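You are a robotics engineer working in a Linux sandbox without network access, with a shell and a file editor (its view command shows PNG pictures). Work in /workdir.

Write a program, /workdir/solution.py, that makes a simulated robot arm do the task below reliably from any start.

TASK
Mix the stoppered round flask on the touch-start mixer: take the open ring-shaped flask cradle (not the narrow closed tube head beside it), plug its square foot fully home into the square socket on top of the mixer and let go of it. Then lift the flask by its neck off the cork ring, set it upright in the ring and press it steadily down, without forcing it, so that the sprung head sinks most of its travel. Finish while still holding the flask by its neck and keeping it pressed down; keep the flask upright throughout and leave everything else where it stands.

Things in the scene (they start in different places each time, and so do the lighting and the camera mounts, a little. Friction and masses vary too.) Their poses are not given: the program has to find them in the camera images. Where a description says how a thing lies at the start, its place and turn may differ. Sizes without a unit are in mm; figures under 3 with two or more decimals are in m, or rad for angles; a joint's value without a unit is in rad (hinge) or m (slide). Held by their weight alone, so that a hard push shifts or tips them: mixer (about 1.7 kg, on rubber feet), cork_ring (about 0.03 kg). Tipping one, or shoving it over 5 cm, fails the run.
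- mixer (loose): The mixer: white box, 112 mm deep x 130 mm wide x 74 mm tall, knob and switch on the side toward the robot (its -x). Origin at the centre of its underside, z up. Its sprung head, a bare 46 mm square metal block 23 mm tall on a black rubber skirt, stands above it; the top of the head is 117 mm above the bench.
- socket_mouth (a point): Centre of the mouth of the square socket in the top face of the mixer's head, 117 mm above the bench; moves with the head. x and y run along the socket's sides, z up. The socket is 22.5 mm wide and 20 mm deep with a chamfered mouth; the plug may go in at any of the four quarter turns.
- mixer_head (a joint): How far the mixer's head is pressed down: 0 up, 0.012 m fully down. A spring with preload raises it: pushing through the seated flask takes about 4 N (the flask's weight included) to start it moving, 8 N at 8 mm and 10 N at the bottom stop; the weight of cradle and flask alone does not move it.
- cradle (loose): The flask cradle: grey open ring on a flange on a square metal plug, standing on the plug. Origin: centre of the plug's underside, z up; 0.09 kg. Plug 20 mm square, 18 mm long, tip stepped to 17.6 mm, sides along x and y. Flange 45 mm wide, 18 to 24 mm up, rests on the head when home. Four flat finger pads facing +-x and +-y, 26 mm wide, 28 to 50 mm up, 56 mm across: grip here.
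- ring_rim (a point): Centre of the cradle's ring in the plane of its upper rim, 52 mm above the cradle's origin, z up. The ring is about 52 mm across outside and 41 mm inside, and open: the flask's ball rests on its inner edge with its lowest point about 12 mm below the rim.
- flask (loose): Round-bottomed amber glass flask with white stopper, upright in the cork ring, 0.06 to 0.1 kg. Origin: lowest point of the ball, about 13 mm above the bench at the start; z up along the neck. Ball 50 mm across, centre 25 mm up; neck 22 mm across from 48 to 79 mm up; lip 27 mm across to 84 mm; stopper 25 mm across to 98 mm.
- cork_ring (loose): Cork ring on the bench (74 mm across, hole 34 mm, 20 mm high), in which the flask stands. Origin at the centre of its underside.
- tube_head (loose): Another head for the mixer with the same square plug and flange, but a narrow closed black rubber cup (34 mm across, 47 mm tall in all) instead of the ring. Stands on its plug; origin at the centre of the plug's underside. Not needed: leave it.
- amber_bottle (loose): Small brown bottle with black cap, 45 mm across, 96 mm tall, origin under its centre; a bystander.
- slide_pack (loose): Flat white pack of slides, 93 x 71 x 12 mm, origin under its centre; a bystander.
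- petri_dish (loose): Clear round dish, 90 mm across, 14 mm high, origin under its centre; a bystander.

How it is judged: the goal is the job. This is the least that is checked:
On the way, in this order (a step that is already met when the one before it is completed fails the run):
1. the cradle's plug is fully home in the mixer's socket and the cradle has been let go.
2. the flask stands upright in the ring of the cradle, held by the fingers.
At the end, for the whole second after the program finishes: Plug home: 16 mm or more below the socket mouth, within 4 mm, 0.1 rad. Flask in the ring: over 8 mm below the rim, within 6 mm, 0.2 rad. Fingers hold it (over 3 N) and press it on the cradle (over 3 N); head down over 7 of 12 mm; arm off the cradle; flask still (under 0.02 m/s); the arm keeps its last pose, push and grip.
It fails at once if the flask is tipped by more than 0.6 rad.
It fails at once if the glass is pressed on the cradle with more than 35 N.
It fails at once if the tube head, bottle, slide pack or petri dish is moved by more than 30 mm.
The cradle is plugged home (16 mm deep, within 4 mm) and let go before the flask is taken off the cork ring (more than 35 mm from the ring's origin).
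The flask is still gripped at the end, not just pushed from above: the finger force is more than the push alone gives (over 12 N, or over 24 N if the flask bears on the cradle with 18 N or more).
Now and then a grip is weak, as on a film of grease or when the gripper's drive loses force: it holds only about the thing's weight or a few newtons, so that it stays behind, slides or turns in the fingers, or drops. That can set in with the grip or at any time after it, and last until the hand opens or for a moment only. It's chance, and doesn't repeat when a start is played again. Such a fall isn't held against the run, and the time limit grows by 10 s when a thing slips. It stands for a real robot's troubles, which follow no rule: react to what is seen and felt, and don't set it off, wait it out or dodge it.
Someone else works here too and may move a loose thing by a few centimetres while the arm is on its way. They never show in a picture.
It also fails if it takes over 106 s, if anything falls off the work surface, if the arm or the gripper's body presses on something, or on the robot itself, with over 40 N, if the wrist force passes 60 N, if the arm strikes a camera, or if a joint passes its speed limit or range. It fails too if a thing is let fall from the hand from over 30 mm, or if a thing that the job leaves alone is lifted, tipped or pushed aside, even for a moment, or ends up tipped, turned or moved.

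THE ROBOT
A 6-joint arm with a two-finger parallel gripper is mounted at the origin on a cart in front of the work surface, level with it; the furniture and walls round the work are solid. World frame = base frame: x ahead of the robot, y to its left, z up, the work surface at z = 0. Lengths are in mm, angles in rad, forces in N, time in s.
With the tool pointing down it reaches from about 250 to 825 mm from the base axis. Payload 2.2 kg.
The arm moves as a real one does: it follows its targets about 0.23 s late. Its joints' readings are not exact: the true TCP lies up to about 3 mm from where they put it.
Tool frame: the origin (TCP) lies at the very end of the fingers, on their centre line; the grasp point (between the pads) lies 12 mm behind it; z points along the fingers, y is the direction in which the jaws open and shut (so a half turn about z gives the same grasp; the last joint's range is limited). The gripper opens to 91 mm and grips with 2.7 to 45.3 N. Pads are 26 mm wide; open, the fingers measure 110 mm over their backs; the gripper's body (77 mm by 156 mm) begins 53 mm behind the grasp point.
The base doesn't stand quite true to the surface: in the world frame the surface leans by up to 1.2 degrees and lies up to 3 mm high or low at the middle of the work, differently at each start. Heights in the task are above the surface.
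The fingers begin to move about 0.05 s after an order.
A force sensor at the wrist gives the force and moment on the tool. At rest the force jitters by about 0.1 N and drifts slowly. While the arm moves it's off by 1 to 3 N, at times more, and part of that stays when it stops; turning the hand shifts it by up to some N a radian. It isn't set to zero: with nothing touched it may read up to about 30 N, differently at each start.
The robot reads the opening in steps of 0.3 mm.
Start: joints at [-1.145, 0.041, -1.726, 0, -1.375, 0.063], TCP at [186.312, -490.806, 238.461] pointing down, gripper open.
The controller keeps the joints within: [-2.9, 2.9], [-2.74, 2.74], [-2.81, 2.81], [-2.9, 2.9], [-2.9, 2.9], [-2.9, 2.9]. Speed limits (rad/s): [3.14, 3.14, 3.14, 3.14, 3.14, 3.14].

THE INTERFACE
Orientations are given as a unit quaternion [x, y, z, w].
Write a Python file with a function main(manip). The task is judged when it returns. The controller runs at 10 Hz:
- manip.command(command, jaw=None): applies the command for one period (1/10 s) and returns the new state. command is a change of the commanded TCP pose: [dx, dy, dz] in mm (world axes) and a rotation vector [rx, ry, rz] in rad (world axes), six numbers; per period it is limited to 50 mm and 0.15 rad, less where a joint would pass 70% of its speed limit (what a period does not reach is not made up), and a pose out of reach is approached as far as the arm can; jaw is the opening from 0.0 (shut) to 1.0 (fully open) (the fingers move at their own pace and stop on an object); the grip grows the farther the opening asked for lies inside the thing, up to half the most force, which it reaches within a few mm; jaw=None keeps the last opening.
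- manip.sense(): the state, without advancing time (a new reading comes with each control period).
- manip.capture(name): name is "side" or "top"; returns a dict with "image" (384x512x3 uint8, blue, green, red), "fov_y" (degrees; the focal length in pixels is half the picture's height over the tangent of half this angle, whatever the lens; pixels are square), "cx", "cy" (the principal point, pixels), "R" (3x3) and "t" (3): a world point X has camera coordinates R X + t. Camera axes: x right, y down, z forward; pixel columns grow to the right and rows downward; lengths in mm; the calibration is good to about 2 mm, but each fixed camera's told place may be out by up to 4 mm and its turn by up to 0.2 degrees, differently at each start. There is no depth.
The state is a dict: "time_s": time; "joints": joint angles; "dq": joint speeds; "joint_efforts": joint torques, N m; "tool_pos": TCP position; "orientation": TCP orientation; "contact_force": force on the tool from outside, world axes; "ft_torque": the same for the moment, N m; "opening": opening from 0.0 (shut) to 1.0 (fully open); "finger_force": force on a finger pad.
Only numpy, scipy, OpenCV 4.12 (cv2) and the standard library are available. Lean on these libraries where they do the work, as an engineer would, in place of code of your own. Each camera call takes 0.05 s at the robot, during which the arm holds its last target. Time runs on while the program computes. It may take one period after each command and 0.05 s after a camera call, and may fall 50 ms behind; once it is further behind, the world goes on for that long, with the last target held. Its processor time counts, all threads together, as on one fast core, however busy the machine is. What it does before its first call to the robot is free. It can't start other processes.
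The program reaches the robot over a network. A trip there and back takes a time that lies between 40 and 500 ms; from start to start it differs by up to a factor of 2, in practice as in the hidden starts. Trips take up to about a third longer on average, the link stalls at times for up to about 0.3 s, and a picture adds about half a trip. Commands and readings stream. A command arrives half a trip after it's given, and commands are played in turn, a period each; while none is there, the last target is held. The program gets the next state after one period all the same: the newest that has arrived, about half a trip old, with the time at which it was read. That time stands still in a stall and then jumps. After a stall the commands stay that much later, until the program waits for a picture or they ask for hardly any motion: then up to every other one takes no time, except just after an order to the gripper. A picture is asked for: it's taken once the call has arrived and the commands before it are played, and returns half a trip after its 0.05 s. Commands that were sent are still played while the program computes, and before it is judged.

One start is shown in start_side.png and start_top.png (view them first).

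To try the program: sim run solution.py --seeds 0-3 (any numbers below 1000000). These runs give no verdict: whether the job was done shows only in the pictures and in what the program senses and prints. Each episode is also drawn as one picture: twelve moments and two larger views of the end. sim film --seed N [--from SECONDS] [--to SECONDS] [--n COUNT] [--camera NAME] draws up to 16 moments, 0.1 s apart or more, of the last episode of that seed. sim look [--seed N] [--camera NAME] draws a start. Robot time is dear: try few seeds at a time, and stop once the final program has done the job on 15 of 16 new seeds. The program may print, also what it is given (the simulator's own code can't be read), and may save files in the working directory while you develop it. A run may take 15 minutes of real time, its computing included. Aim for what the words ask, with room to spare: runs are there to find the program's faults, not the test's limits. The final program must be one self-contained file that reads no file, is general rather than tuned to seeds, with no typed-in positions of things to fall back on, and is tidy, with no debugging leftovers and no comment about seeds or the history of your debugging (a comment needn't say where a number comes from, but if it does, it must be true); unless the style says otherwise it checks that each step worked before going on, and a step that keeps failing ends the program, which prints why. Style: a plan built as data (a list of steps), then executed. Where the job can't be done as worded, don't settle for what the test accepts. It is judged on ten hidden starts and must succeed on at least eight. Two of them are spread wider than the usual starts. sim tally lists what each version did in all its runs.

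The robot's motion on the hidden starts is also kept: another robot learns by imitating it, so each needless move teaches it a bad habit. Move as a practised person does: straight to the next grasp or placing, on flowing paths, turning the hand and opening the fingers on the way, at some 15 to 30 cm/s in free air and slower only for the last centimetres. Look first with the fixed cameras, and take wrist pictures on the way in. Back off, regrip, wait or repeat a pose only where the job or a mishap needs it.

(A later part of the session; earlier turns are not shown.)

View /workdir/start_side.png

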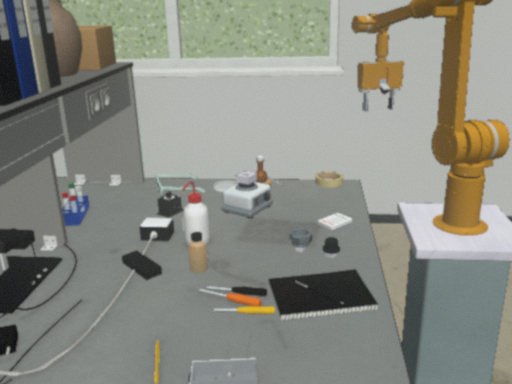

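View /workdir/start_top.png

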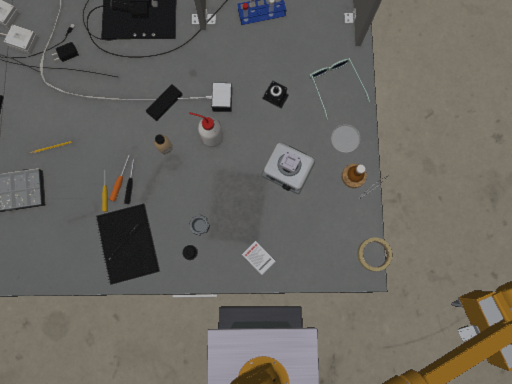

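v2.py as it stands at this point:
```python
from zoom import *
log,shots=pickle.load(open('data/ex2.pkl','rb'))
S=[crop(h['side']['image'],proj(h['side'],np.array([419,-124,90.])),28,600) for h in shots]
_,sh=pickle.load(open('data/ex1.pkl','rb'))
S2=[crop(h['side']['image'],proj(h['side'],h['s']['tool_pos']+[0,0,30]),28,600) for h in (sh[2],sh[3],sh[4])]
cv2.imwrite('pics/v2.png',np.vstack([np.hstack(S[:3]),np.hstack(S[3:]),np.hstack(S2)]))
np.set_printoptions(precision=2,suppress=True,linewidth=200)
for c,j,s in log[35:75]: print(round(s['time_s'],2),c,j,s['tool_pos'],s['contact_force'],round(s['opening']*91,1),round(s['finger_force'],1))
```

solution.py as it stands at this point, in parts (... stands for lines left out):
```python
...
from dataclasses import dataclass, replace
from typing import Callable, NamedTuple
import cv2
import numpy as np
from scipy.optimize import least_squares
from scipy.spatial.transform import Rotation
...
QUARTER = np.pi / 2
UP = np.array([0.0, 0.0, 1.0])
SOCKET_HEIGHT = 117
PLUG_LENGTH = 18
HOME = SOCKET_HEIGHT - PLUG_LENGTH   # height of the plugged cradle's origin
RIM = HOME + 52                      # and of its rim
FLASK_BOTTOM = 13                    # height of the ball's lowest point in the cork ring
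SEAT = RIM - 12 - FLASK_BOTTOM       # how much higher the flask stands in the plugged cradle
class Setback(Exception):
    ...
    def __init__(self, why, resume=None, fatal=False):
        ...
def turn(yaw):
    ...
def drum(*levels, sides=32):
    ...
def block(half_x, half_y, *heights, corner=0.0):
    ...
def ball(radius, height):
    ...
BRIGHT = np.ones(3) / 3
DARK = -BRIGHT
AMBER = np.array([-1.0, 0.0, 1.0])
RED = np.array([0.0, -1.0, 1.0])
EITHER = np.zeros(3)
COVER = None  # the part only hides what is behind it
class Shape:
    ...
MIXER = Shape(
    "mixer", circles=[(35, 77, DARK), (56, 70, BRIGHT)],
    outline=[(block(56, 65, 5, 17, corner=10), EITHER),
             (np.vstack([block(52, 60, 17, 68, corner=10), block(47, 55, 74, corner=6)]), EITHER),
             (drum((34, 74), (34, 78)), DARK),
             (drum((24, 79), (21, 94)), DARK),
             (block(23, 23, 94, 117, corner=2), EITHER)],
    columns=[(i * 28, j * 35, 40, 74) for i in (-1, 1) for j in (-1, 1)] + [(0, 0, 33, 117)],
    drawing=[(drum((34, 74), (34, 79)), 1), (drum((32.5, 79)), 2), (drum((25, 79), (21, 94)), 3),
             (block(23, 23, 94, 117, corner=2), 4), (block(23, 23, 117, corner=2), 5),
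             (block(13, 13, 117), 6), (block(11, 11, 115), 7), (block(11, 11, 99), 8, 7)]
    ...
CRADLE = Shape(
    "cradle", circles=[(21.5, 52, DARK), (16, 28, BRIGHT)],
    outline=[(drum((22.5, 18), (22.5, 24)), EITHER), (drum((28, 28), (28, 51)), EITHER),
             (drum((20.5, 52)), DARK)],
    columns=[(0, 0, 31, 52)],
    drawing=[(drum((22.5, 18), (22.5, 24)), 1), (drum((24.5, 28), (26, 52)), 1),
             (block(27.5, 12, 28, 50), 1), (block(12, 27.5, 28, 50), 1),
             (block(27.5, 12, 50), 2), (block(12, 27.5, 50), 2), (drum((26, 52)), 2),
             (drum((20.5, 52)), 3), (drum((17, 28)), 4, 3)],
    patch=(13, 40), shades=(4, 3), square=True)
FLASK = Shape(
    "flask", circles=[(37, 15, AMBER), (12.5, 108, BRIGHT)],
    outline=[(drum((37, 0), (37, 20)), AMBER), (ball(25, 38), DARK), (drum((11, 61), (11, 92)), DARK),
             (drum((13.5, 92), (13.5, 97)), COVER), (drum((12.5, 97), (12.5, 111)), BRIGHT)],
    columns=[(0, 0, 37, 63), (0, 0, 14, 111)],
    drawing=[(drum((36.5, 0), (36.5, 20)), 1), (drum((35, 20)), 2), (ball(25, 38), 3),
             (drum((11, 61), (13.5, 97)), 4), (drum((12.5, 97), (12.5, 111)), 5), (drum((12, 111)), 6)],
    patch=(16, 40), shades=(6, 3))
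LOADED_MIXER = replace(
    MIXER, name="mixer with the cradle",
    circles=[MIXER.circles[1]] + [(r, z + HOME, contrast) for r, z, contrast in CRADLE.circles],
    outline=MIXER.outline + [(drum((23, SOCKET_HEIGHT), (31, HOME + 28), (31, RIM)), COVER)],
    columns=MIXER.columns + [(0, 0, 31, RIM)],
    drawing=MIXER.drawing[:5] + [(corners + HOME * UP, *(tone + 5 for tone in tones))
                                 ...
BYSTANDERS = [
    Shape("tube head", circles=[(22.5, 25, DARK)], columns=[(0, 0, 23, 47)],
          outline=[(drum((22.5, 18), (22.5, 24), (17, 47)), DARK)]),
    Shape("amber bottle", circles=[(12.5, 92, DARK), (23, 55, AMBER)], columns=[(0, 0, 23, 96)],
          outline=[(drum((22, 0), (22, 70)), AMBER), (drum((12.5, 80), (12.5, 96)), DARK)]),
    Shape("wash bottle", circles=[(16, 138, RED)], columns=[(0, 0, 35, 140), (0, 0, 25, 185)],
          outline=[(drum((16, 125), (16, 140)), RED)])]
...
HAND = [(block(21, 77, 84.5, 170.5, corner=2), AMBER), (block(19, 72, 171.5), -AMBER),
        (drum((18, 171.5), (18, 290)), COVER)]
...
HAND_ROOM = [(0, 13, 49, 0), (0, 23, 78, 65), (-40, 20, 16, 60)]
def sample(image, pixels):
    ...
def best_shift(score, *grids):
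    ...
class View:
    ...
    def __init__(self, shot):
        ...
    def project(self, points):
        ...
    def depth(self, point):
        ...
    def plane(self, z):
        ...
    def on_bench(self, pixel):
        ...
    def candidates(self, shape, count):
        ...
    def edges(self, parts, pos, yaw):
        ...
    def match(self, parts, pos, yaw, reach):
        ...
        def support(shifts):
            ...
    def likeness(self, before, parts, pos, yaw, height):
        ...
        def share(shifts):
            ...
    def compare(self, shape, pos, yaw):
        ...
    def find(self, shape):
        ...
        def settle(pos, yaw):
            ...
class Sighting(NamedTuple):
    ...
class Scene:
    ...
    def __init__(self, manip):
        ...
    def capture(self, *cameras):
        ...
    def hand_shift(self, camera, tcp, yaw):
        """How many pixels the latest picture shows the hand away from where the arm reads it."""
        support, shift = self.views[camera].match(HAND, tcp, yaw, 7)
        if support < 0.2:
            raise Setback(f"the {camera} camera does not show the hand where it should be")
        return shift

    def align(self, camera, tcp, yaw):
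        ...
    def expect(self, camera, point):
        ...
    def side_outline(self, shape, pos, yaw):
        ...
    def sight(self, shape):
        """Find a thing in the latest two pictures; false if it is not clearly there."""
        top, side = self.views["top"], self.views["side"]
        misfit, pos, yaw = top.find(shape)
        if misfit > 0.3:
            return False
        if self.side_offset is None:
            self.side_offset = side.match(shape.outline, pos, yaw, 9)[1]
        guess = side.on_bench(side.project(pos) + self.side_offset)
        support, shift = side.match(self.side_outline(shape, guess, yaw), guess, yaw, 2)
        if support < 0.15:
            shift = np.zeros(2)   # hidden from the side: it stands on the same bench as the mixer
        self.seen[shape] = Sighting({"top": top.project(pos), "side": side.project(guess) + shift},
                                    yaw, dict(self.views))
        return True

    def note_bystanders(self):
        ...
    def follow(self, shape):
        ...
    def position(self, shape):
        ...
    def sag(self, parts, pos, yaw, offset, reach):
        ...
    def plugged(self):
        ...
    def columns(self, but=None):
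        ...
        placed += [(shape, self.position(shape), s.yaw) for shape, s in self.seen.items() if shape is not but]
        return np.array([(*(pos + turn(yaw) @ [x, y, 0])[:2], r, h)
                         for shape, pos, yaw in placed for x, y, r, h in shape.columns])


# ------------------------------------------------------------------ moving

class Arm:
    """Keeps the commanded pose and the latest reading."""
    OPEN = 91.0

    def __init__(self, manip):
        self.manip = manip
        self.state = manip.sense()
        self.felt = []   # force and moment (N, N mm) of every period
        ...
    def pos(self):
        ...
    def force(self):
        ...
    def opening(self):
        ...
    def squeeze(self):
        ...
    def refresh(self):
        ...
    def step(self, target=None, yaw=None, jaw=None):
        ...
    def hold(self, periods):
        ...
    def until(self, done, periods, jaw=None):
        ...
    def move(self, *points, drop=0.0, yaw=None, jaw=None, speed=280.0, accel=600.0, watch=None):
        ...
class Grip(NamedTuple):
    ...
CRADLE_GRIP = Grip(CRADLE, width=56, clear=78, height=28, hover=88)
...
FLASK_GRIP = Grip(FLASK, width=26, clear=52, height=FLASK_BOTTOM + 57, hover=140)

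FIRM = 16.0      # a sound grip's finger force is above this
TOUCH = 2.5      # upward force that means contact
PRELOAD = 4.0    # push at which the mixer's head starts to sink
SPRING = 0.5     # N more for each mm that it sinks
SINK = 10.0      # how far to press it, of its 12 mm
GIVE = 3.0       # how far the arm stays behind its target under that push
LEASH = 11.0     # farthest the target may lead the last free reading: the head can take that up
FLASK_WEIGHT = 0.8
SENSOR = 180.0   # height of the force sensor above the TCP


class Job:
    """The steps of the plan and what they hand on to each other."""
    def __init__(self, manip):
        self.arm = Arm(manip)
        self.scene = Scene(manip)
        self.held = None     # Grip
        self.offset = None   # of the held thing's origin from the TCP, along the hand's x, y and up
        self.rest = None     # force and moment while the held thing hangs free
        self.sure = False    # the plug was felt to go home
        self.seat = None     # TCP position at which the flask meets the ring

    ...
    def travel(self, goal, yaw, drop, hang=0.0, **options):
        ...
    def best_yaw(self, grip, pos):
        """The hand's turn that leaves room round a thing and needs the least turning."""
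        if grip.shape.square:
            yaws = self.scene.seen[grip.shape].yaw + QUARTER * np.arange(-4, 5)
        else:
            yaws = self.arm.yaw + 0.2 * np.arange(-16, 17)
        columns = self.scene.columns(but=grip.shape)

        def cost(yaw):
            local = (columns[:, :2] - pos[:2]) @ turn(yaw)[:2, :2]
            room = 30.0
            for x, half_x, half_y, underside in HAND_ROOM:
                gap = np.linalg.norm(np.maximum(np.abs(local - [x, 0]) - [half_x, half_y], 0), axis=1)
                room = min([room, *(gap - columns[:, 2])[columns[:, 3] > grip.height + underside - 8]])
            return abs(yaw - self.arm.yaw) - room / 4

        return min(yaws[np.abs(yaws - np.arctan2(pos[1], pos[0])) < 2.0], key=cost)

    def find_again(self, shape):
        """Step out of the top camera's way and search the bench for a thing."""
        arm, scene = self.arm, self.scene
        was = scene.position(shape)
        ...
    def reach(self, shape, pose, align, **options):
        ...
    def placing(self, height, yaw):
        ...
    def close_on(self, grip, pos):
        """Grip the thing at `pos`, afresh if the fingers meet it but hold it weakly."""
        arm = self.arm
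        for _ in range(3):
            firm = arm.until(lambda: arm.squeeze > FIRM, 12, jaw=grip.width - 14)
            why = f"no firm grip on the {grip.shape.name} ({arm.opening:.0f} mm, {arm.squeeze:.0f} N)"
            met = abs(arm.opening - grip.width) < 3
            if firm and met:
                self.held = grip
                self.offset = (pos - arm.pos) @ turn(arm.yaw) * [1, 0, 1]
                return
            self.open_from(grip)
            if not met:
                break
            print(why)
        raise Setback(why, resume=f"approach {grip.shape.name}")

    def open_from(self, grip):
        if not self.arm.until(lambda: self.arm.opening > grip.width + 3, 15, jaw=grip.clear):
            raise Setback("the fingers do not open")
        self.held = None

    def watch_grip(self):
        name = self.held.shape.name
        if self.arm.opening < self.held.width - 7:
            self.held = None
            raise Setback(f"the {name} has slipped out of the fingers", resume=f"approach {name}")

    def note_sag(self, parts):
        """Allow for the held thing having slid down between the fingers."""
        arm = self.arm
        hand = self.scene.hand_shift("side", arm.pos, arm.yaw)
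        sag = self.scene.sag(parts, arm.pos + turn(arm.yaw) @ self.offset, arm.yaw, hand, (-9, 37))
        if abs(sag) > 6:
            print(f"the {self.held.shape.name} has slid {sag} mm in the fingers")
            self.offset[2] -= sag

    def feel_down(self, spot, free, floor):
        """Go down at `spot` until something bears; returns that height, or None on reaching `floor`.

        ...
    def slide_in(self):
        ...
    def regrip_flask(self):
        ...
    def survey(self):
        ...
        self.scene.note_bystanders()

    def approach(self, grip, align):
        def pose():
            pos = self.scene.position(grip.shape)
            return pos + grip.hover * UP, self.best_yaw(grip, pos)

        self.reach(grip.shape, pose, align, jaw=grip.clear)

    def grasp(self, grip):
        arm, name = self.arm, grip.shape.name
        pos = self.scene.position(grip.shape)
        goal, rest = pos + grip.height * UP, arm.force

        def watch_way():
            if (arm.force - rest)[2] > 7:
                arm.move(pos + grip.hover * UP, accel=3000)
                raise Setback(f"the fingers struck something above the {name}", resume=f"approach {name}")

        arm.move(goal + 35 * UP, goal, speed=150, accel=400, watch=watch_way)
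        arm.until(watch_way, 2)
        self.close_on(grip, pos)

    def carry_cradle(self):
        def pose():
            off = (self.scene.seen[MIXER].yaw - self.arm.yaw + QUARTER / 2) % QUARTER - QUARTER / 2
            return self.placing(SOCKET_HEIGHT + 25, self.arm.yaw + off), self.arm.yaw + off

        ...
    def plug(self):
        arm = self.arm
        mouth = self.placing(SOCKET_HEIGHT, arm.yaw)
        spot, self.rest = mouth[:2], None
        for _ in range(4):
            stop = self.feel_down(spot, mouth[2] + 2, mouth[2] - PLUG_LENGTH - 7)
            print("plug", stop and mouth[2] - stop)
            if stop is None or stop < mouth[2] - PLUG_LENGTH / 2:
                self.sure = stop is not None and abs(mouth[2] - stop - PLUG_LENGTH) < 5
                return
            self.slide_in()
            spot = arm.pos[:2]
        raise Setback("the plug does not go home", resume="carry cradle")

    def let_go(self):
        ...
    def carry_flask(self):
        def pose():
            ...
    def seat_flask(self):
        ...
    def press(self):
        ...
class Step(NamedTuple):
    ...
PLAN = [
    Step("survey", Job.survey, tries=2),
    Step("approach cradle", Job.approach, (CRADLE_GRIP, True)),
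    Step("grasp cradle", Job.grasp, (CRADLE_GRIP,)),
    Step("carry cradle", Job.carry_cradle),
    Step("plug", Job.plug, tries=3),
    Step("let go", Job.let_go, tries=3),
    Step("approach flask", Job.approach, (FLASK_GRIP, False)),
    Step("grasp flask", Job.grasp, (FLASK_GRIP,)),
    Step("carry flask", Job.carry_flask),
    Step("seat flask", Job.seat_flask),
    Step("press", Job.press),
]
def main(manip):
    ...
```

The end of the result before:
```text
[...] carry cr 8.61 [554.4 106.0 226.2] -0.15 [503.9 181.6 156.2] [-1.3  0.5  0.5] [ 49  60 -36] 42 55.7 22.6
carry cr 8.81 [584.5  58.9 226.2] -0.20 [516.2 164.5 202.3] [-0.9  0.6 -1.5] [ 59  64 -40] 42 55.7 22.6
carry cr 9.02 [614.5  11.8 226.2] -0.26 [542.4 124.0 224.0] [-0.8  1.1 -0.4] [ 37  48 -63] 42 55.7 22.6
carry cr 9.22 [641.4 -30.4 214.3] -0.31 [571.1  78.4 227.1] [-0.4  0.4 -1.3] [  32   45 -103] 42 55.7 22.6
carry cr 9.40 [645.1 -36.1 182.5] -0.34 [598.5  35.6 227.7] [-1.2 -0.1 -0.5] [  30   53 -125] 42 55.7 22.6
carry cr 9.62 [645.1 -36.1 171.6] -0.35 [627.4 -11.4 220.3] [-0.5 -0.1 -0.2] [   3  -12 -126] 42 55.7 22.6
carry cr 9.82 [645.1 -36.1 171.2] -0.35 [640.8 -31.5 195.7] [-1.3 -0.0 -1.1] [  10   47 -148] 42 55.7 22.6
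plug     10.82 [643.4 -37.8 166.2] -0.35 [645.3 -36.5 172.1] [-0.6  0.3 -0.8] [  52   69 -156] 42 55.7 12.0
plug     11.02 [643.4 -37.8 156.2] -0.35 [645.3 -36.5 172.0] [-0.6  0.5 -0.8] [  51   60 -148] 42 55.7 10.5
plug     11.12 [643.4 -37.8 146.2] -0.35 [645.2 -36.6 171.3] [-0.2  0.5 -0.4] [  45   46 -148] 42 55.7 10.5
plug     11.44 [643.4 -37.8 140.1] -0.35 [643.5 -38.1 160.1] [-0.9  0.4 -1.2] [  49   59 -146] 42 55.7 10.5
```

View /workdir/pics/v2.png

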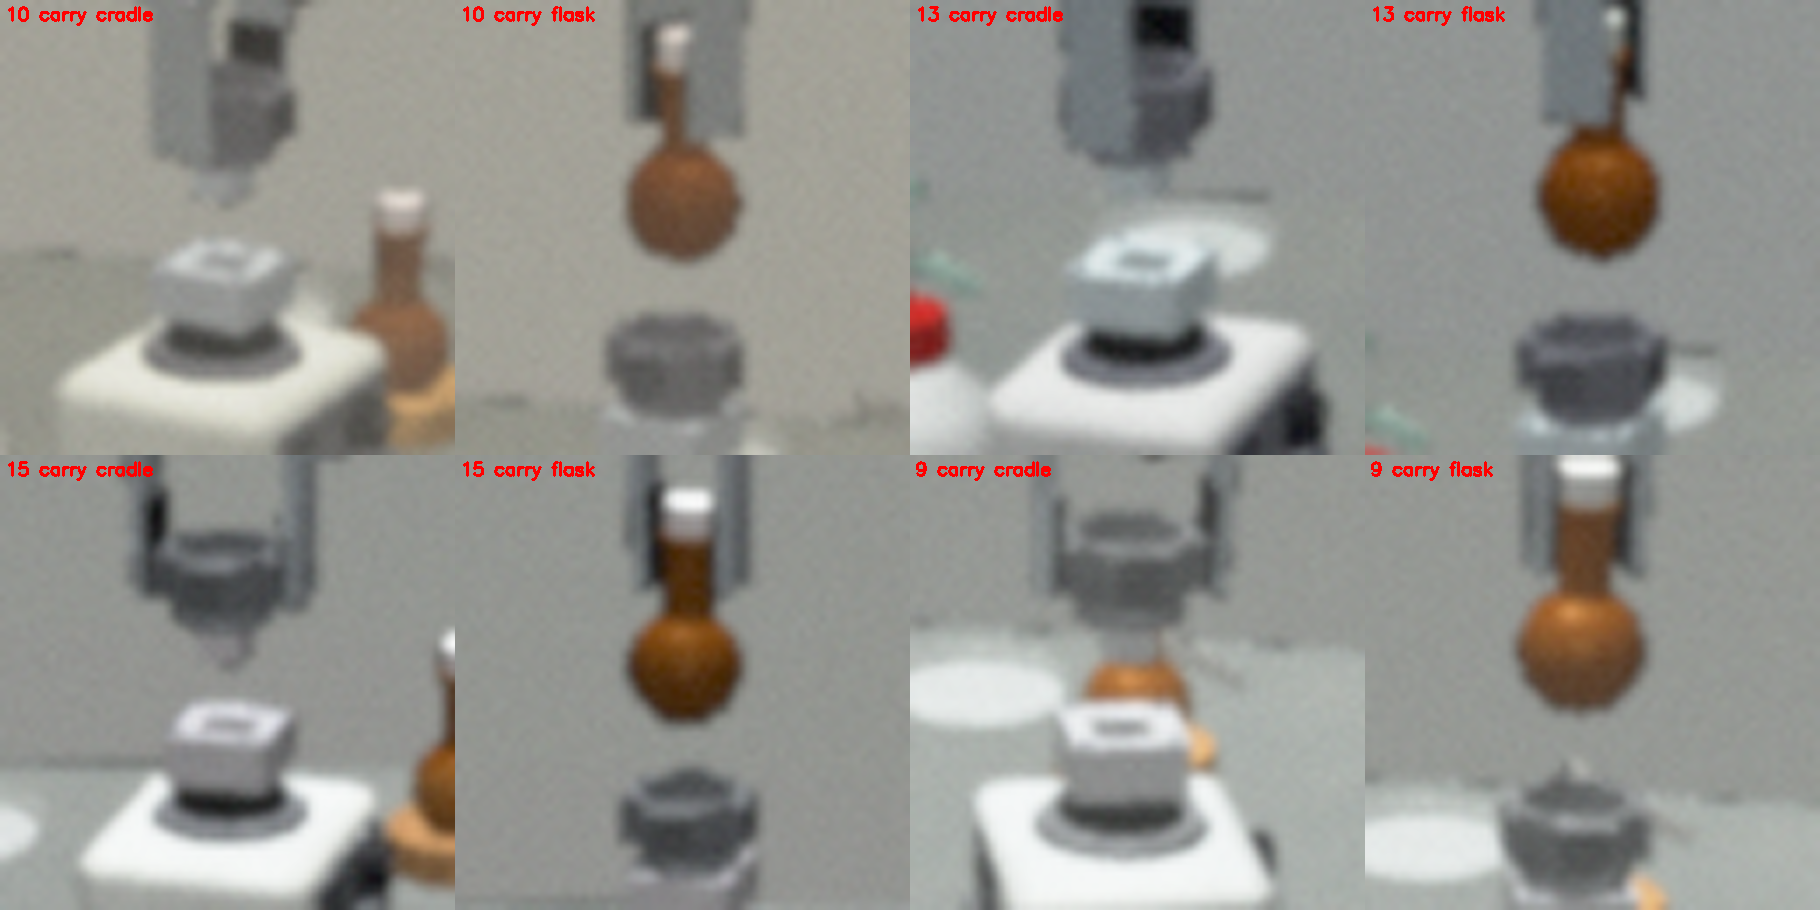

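```bash
cd /workdir; python3 - <<'E'
s=open('solution.py').read()
def rep(a,b):
    global s
    assert s.count(a)==1,a
    s=s.replace(a,b)
def between(a,b,new):
    global s
    i=s.index(a);j=s.index(b,i);s=s[:i]+new+s[j:]
rep('match(HAND, tcp, yaw, 7)','match(HAND, tcp, yaw, 9)')
rep('guess, yaw), guess, yaw, 2)','guess, yaw), guess, yaw, 3)')
rep('room = 30.0','room = 20.0')
rep('pos[0])) < 2.0]','pos[0])) < 1.8]')
rep('''        self.rest = None     # force''','''        self.picked = None   # TCP target at which it was gripped
        self.astray = False  # the thing to pick has to be searched for
        self.rest = None     # force''')
rep('''                self.held = grip
''','''                self.held, self.picked = grip, arm.target
''')
rep('''            print(why)
        raise''','''            print(why)
        self.astray = not met
        raise''')
between('    def watch_grip(','    def note_sag(','''    def watch_grip(self):
        arm, grip, name = self.arm, self.held, self.held.shape.name
        if arm.opening < grip.width - 7:
            self.held = None
            self.astray = np.linalg.norm(arm.pos - self.picked) > 65
            raise Setback(f"the {name} has slipped out of the fingers", resume=f"approach {name}")
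        if arm.squeeze < FIRM and np.linalg.norm(arm.target - self.picked) < 18:
            arm.move(self.picked)
            arm.hold(3)
            self.open_from(grip)
            raise Setback(f"the grip on the {name} gave way on lifting", resume=f"grasp {name}")

''')
rep('''        self.reach(grip.shape, pose, align, jaw=grip.clear)
''','''        if self.astray:
            self.find_again(grip.shape)
            self.astray = False
        self.reach(grip.shape, pose, align, jaw=grip.clear)
''')
rep('''        arm.move(goal + 35 * UP, goal, speed=150, accel=400, watch=watch_way)
''','''        drop = np.clip(arm.target[2] - goal[2] - 15, 0, 40)
        arm.move(goal + drop * UP, drop=drop, speed=150, accel=400, watch=watch_way)
''')
rep('''            off = (self.scene.seen[MIXER].yaw - self.arm.yaw + QUARTER / 2) % QUARTER - QUARTER / 2
            return self.placing(SOCKET_HEIGHT + 25, self.arm.yaw + off), self.arm.yaw + off
''','''            yaws = within_range(self.scene.seen[MIXER].yaw + QUARTER * np.arange(-4, 5),
                                self.scene.position(MIXER), 2.5)
            yaw = min(yaws, key=lambda a: abs(a - self.arm.yaw))
            return self.placing(SOCKET_HEIGHT + 25, yaw), yaw
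''')
rep('min(yaws[np.abs(yaws - np.arctan2(pos[1], pos[0])) < 1.8], key=cost)','min(within_range(yaws, pos, 1.8), key=cost)')
rep('''class Arm:
''','''def within_range(yaws, pos, limit):
    """Those turns of the hand over `pos` that keep the last joint within about `limit`."""
    return yaws[np.abs(yaws - np.arctan2(pos[1], pos[0])) < limit]


class Arm:
''')
rep('''            spot = arm.pos[:2]
''','''            spot = arm.pos[:2] + SIDE_GIVE * (arm.force[:2] - self.rest[:2])
''')
rep('''LEASH = 11.0 ''','''SIDE_GIVE = 0.4  # mm the arm yields for each N from the side
LEASH = 11.0 ''')
open('solution.py','w').write(s)
E
mkdir -p looks; time (seq 100 179 | xargs -P4 -I{} sh -c 'sim look --seed {} --camera top >/dev/null; mv pics/look_{}.png looks/')
cat > t14.py <<'E'
import solution as S,pickle,numpy as np,cv2,glob
from multiprocessing import Pool
sh=dict(pickle.load(open('data/s3.pkl','rb'))['top'][0])
def f(k):
    im=cv2.imread('looks/look_%d.png'%k);v=S.View(dict(sh,image=im));o=[];T=[]
    for s in (S.MIXER,S.CRADLE,S.FLASK):
        e,p,y=v.find(s);c=v.candidates(s,12);r=int(np.argmin([np.linalg.norm(a-p) for a in c]));o+=[round(float(e),2),r]
        t=cv2.resize(cv2.getRectSubPix(im,(31,31),tuple(v.project(p+[0,0,s.patch[1]]).round())),(124,124),interpolation=2)
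        if s.square:
            d=np.array([-np.sin(y),-np.cos(y)]);cv2.line(t,(62,62),tuple((62+d*58).astype(int)),(0,0,255),1)
        T.append(t)
    b=[round(float(max(v.match(s.outline,p,0,0)[0] for p in v.candidates(s,3))),2) for s in S.BYSTANDERS]
    return k,o,b,T
R=Pool(4).map(f,range(100,180))
A=np.array([r[1]+r[2] for r in R]);print(A.min(0),A.max(0),np.median(A,0))
for k,o,b,T in R:
    if max(o[0::2])>.2 or max(o[1::2])>2 or min(b)<.55:print(k,o,b)
cv2.imwrite('pics/v2.png',np.vstack([np.hstack([r[3][1] for r in R[i:i+16]]) for i in range(0,80,16)]+[np.hstack([r[3][0] for r in R[i:i+16]]) for i in range(0,80,16)]))
E
OMP_NUM_THREADS=1 python3 t14.py
```

View /workdir/pics/v2.png

```text
mv: cannot stat 'pics/look_103.png': No such file or directory
mv: cannot stat 'pics/look_101.png': No such file or directory
mv: cannot stat 'pics/look_100.png': No such file or directory
mv: cannot stat 'pics/look_102.png': No such file or directory
mv: cannot stat 'pics/look_104.png': No such file or directory
mv: cannot stat 'pics/look_106.png': No such file or directory
mv: cannot stat 'pics/look_105.png': No such file or directory
mv: cannot stat 'pics/look_107.png': No such file or directory
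mv: cannot stat 'pics/look_108.png': No such file or directory
mv: cannot stat 'pics/look_109.png': No such file or directory
mv: cannot stat 'pics/look_110.png': No such file or directory
mv: cannot stat 'pics/look_111.png': No such file or directory
mv: cannot stat 'pics/look_112.png': No such file or directory
mv: cannot stat 'pics/look_113.png': No such file or directory
mv: cannot stat 'pics/look_114.png': No such file or directory
mv: cannot stat 'pics/look_115.png': No such file or directory
mv: cannot stat 'pics/look_116.png': No such file or directory
mv: cannot stat 'pics/look_117.png': No such file or directory
mv: cannot stat 'pics/look_119.png': No such file or directory
mv: cannot stat 'pics/look_118.png': No such file or directory
mv: cannot stat 'pics/look_120.png': No such file or directory
mv: cannot stat 'pics/look_121.png': No such file or directory
mv: cannot stat 'pics/look_122.png': No such file or directory
mv: cannot stat 'pics/look_123.png': No such file or directory
mv: cannot stat 'pics/look_124.png': No such file or directory
mv: cannot stat 'pics/look_125.png': No such file or directory
mv: cannot stat 'pics/look_126.png': No such file or directory
mv: cannot stat 'pics/look_127.png': No such file or directory
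mv: cannot stat 'pics/look_128.png': No such file or directory
mv: cannot stat 'pics/look_129.png': No such file or directory
mv: cannot stat 'pics/look_130.png': No such file or directory
mv: cannot stat 'pics/look_131.png': No such file or directory
mv: cannot stat 'pics/look_132.png': No such file or directory
mv: cannot stat 'pics/look_133.png': No such file or directory
mv: cannot stat 'pics/look_134.png': No such file or directory
mv: cannot stat 'pics/look_135.png': No such file or directory
mv: cannot stat 'pics/look_137.png': No such file or directory
mv: cannot stat 'pics/look_136.png': No such file or directory
mv: cannot stat 'pics/look_138.png': No such file or directory
mv: cannot stat 'pics/look_139.png': No such file or directory
mv: cannot stat 'pics/look_140.png': No such file or directory
mv: cannot stat 'pics/look_141.png': No such file or directory
mv: cannot stat 'pics/look_142.png': No such file or directory
mv: cannot stat 'pics/look_143.png': No such file or directory
mv: cannot stat 'pics/look_144.png': No such file or directory
mv: cannot stat 'pics/look_145.png': No such file or directory
mv: cannot stat 'pics/look_146.png': No such file or directory
mv: cannot stat 'pics/look_147.png': No such file or directory
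mv: cannot stat 'pics/look_148.png': No such file or directory
mv: cannot stat 'pics/look_149.png': No such file or directory
mv: cannot stat 'pics/look_150.png': No such file or directory
mv: cannot stat 'pics/look_151.png': No such file or directory
mv: cannot stat 'pics/look_152.png': No such file or directory
mv: cannot stat 'pics/look_153.png': No such file or directory
mv: cannot stat 'pics/look_154.png': No such file or directory
mv: cannot stat 'pics/look_155.png': No such file or directory
mv: cannot stat 'pics/look_156.png': No such file or directory
mv: cannot stat 'pics/look_158.png': No such file or directory
mv: cannot stat 'pics/look_157.png': No such file or directory
mv: cannot stat 'pics/look_159.png': No such file or directory
mv: cannot stat 'pics/look_160.png': No such file or directory
mv: cannot stat 'pics/look_162.png': No such file or directory
mv: cannot stat 'pics/look_161.png': No such file or directory
mv: cannot stat 'pics/look_163.png': No such file or directory
mv: cannot stat 'pics/look_164.png': No such file or directory
mv: cannot stat 'pics/look_165.png': No such file or directory
mv: cannot stat 'pics/look_166.png': No such file or directory
mv: cannot stat 'pics/look_167.png': No such file or directory
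mv: cannot stat 'pics/look_168.png': No such file or directory
mv: cannot stat 'pics/look_169.png': No such file or directory
mv: cannot stat 'pics/look_170.png': No such file or directory
mv: cannot stat 'pics/look_171.png': No such file or directory
mv: cannot stat 'pics/look_172.png': No such file or directory
mv: cannot stat 'pics/look_173.png': No such file or directory
mv: cannot stat 'pics/look_174.png': No such file or directory
mv: cannot stat 'pics/look_175.png': No such file or directory
mv: cannot stat 'pics/look_176.png': No such file or directory
mv: cannot stat 'pics/look_177.png': No such file or directory
mv: cannot stat 'pics/look_178.png': No such file or directory
mv: cannot stat 'pics/look_179.png': No such file or directory

real	1m56.738s
user	0m4.186s
sys	0m1.574s
[ WARN:0@0.585] global loadsave.cpp:275 findDecoder imread_('looks/look_115.png'): can't open/read file: check file path/integrity
[ WARN:0@0.585] global loadsave.cpp:275 findDecoder imread_('looks/look_110.png'): can't open/read file: check file path/integrity
[ WARN:0@0.585] global loadsave.cpp:275 findDecoder imread_('looks/look_105.png'): can't open/read file: check file path/integrity
[ WARN:0@0.588] global loadsave.cpp:275 findDecoder imread_('looks/look_100.png'): can't open/read file: check file path/integrity
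[ WARN:0@0.590] global loadsave.cpp:275 findDecoder imread_('looks/look_120.png'): can't open/read file: check file path/integrity
[ WARN:0@0.590] global loadsave.cpp:275 findDecoder imread_('looks/look_125.png'): can't open/read file: check file path/integrity
[ WARN:0@0.591] global loadsave.cpp:275 findDecoder imread_('looks/look_130.png'): can't open/read file: check file path/integrity
[ WARN:0@0.592] global loadsave.cpp:275 findDecoder imread_('looks/look_135.png'): can't open/read file: check file path/integrity
[ WARN:0@0.592] global loadsave.cpp:275 findDecoder imread_('looks/look_140.png'): can't open/read file: check file path/integrity
[ WARN:0@0.592] global loadsave.cpp:275 findDecoder imread_('looks/look_145.png'): can't open/read file: check file path/integrity
[ WARN:0@0.593] global loadsave.cpp:275 findDecoder imread_('looks/look_150.png'): can't open/read file: check file path/integrity
[ WARN:0@0.593] global loadsave.cpp:275 findDecoder imread_('looks/look_155.png'): can't open/read file: check file path/integrity
[ WARN:0@0.594] global loadsave.cpp:275 findDecoder imread_('looks/look_160.png'): can't open/read file: check file path/integrity
[ WARN:0@0.594] global loadsave.cpp:275 findDecoder imread_('looks/look_165.png'): can't open/read file: check file path/integrity
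[ WARN:0@0.594] global loadsave.cpp:275 findDecoder imread_('looks/look_170.png'): can't open/read file: check file path/integrity
[ WARN:0@0.594] global loadsave.cpp:275 findDecoder imread_('looks/look_175.png'): can't open/read file: check file path/integrity
multiprocessing.pool.RemoteTraceback: 
"""
Traceback (most recent call last):
  File "/workdir/t14.py", line 5, in f
    im=cv2.imread('looks/look_%d.png'%k);v=S.View(dict(sh,image=im));o=[];T=[]
                                           ~~~~~~^^^^^^^^^^^^^^^^^^^
  File "/workdir/solution.py", line 162, in __init__
    self.image = shot["image"].astype(np.float32)
                 ^^^^^^^^^^^^^^^^^^^^
AttributeError: 'NoneType' object has no attribute 'astype'
"""

The above exception was the direct cause of the following exception:

Traceback (most recent call last):
  File "/workdir/t14.py", line 14, in <module>
    R=Pool(4).map(f,range(100,180))
AttributeError: 'NoneType' object has no attribute 'astype'
```

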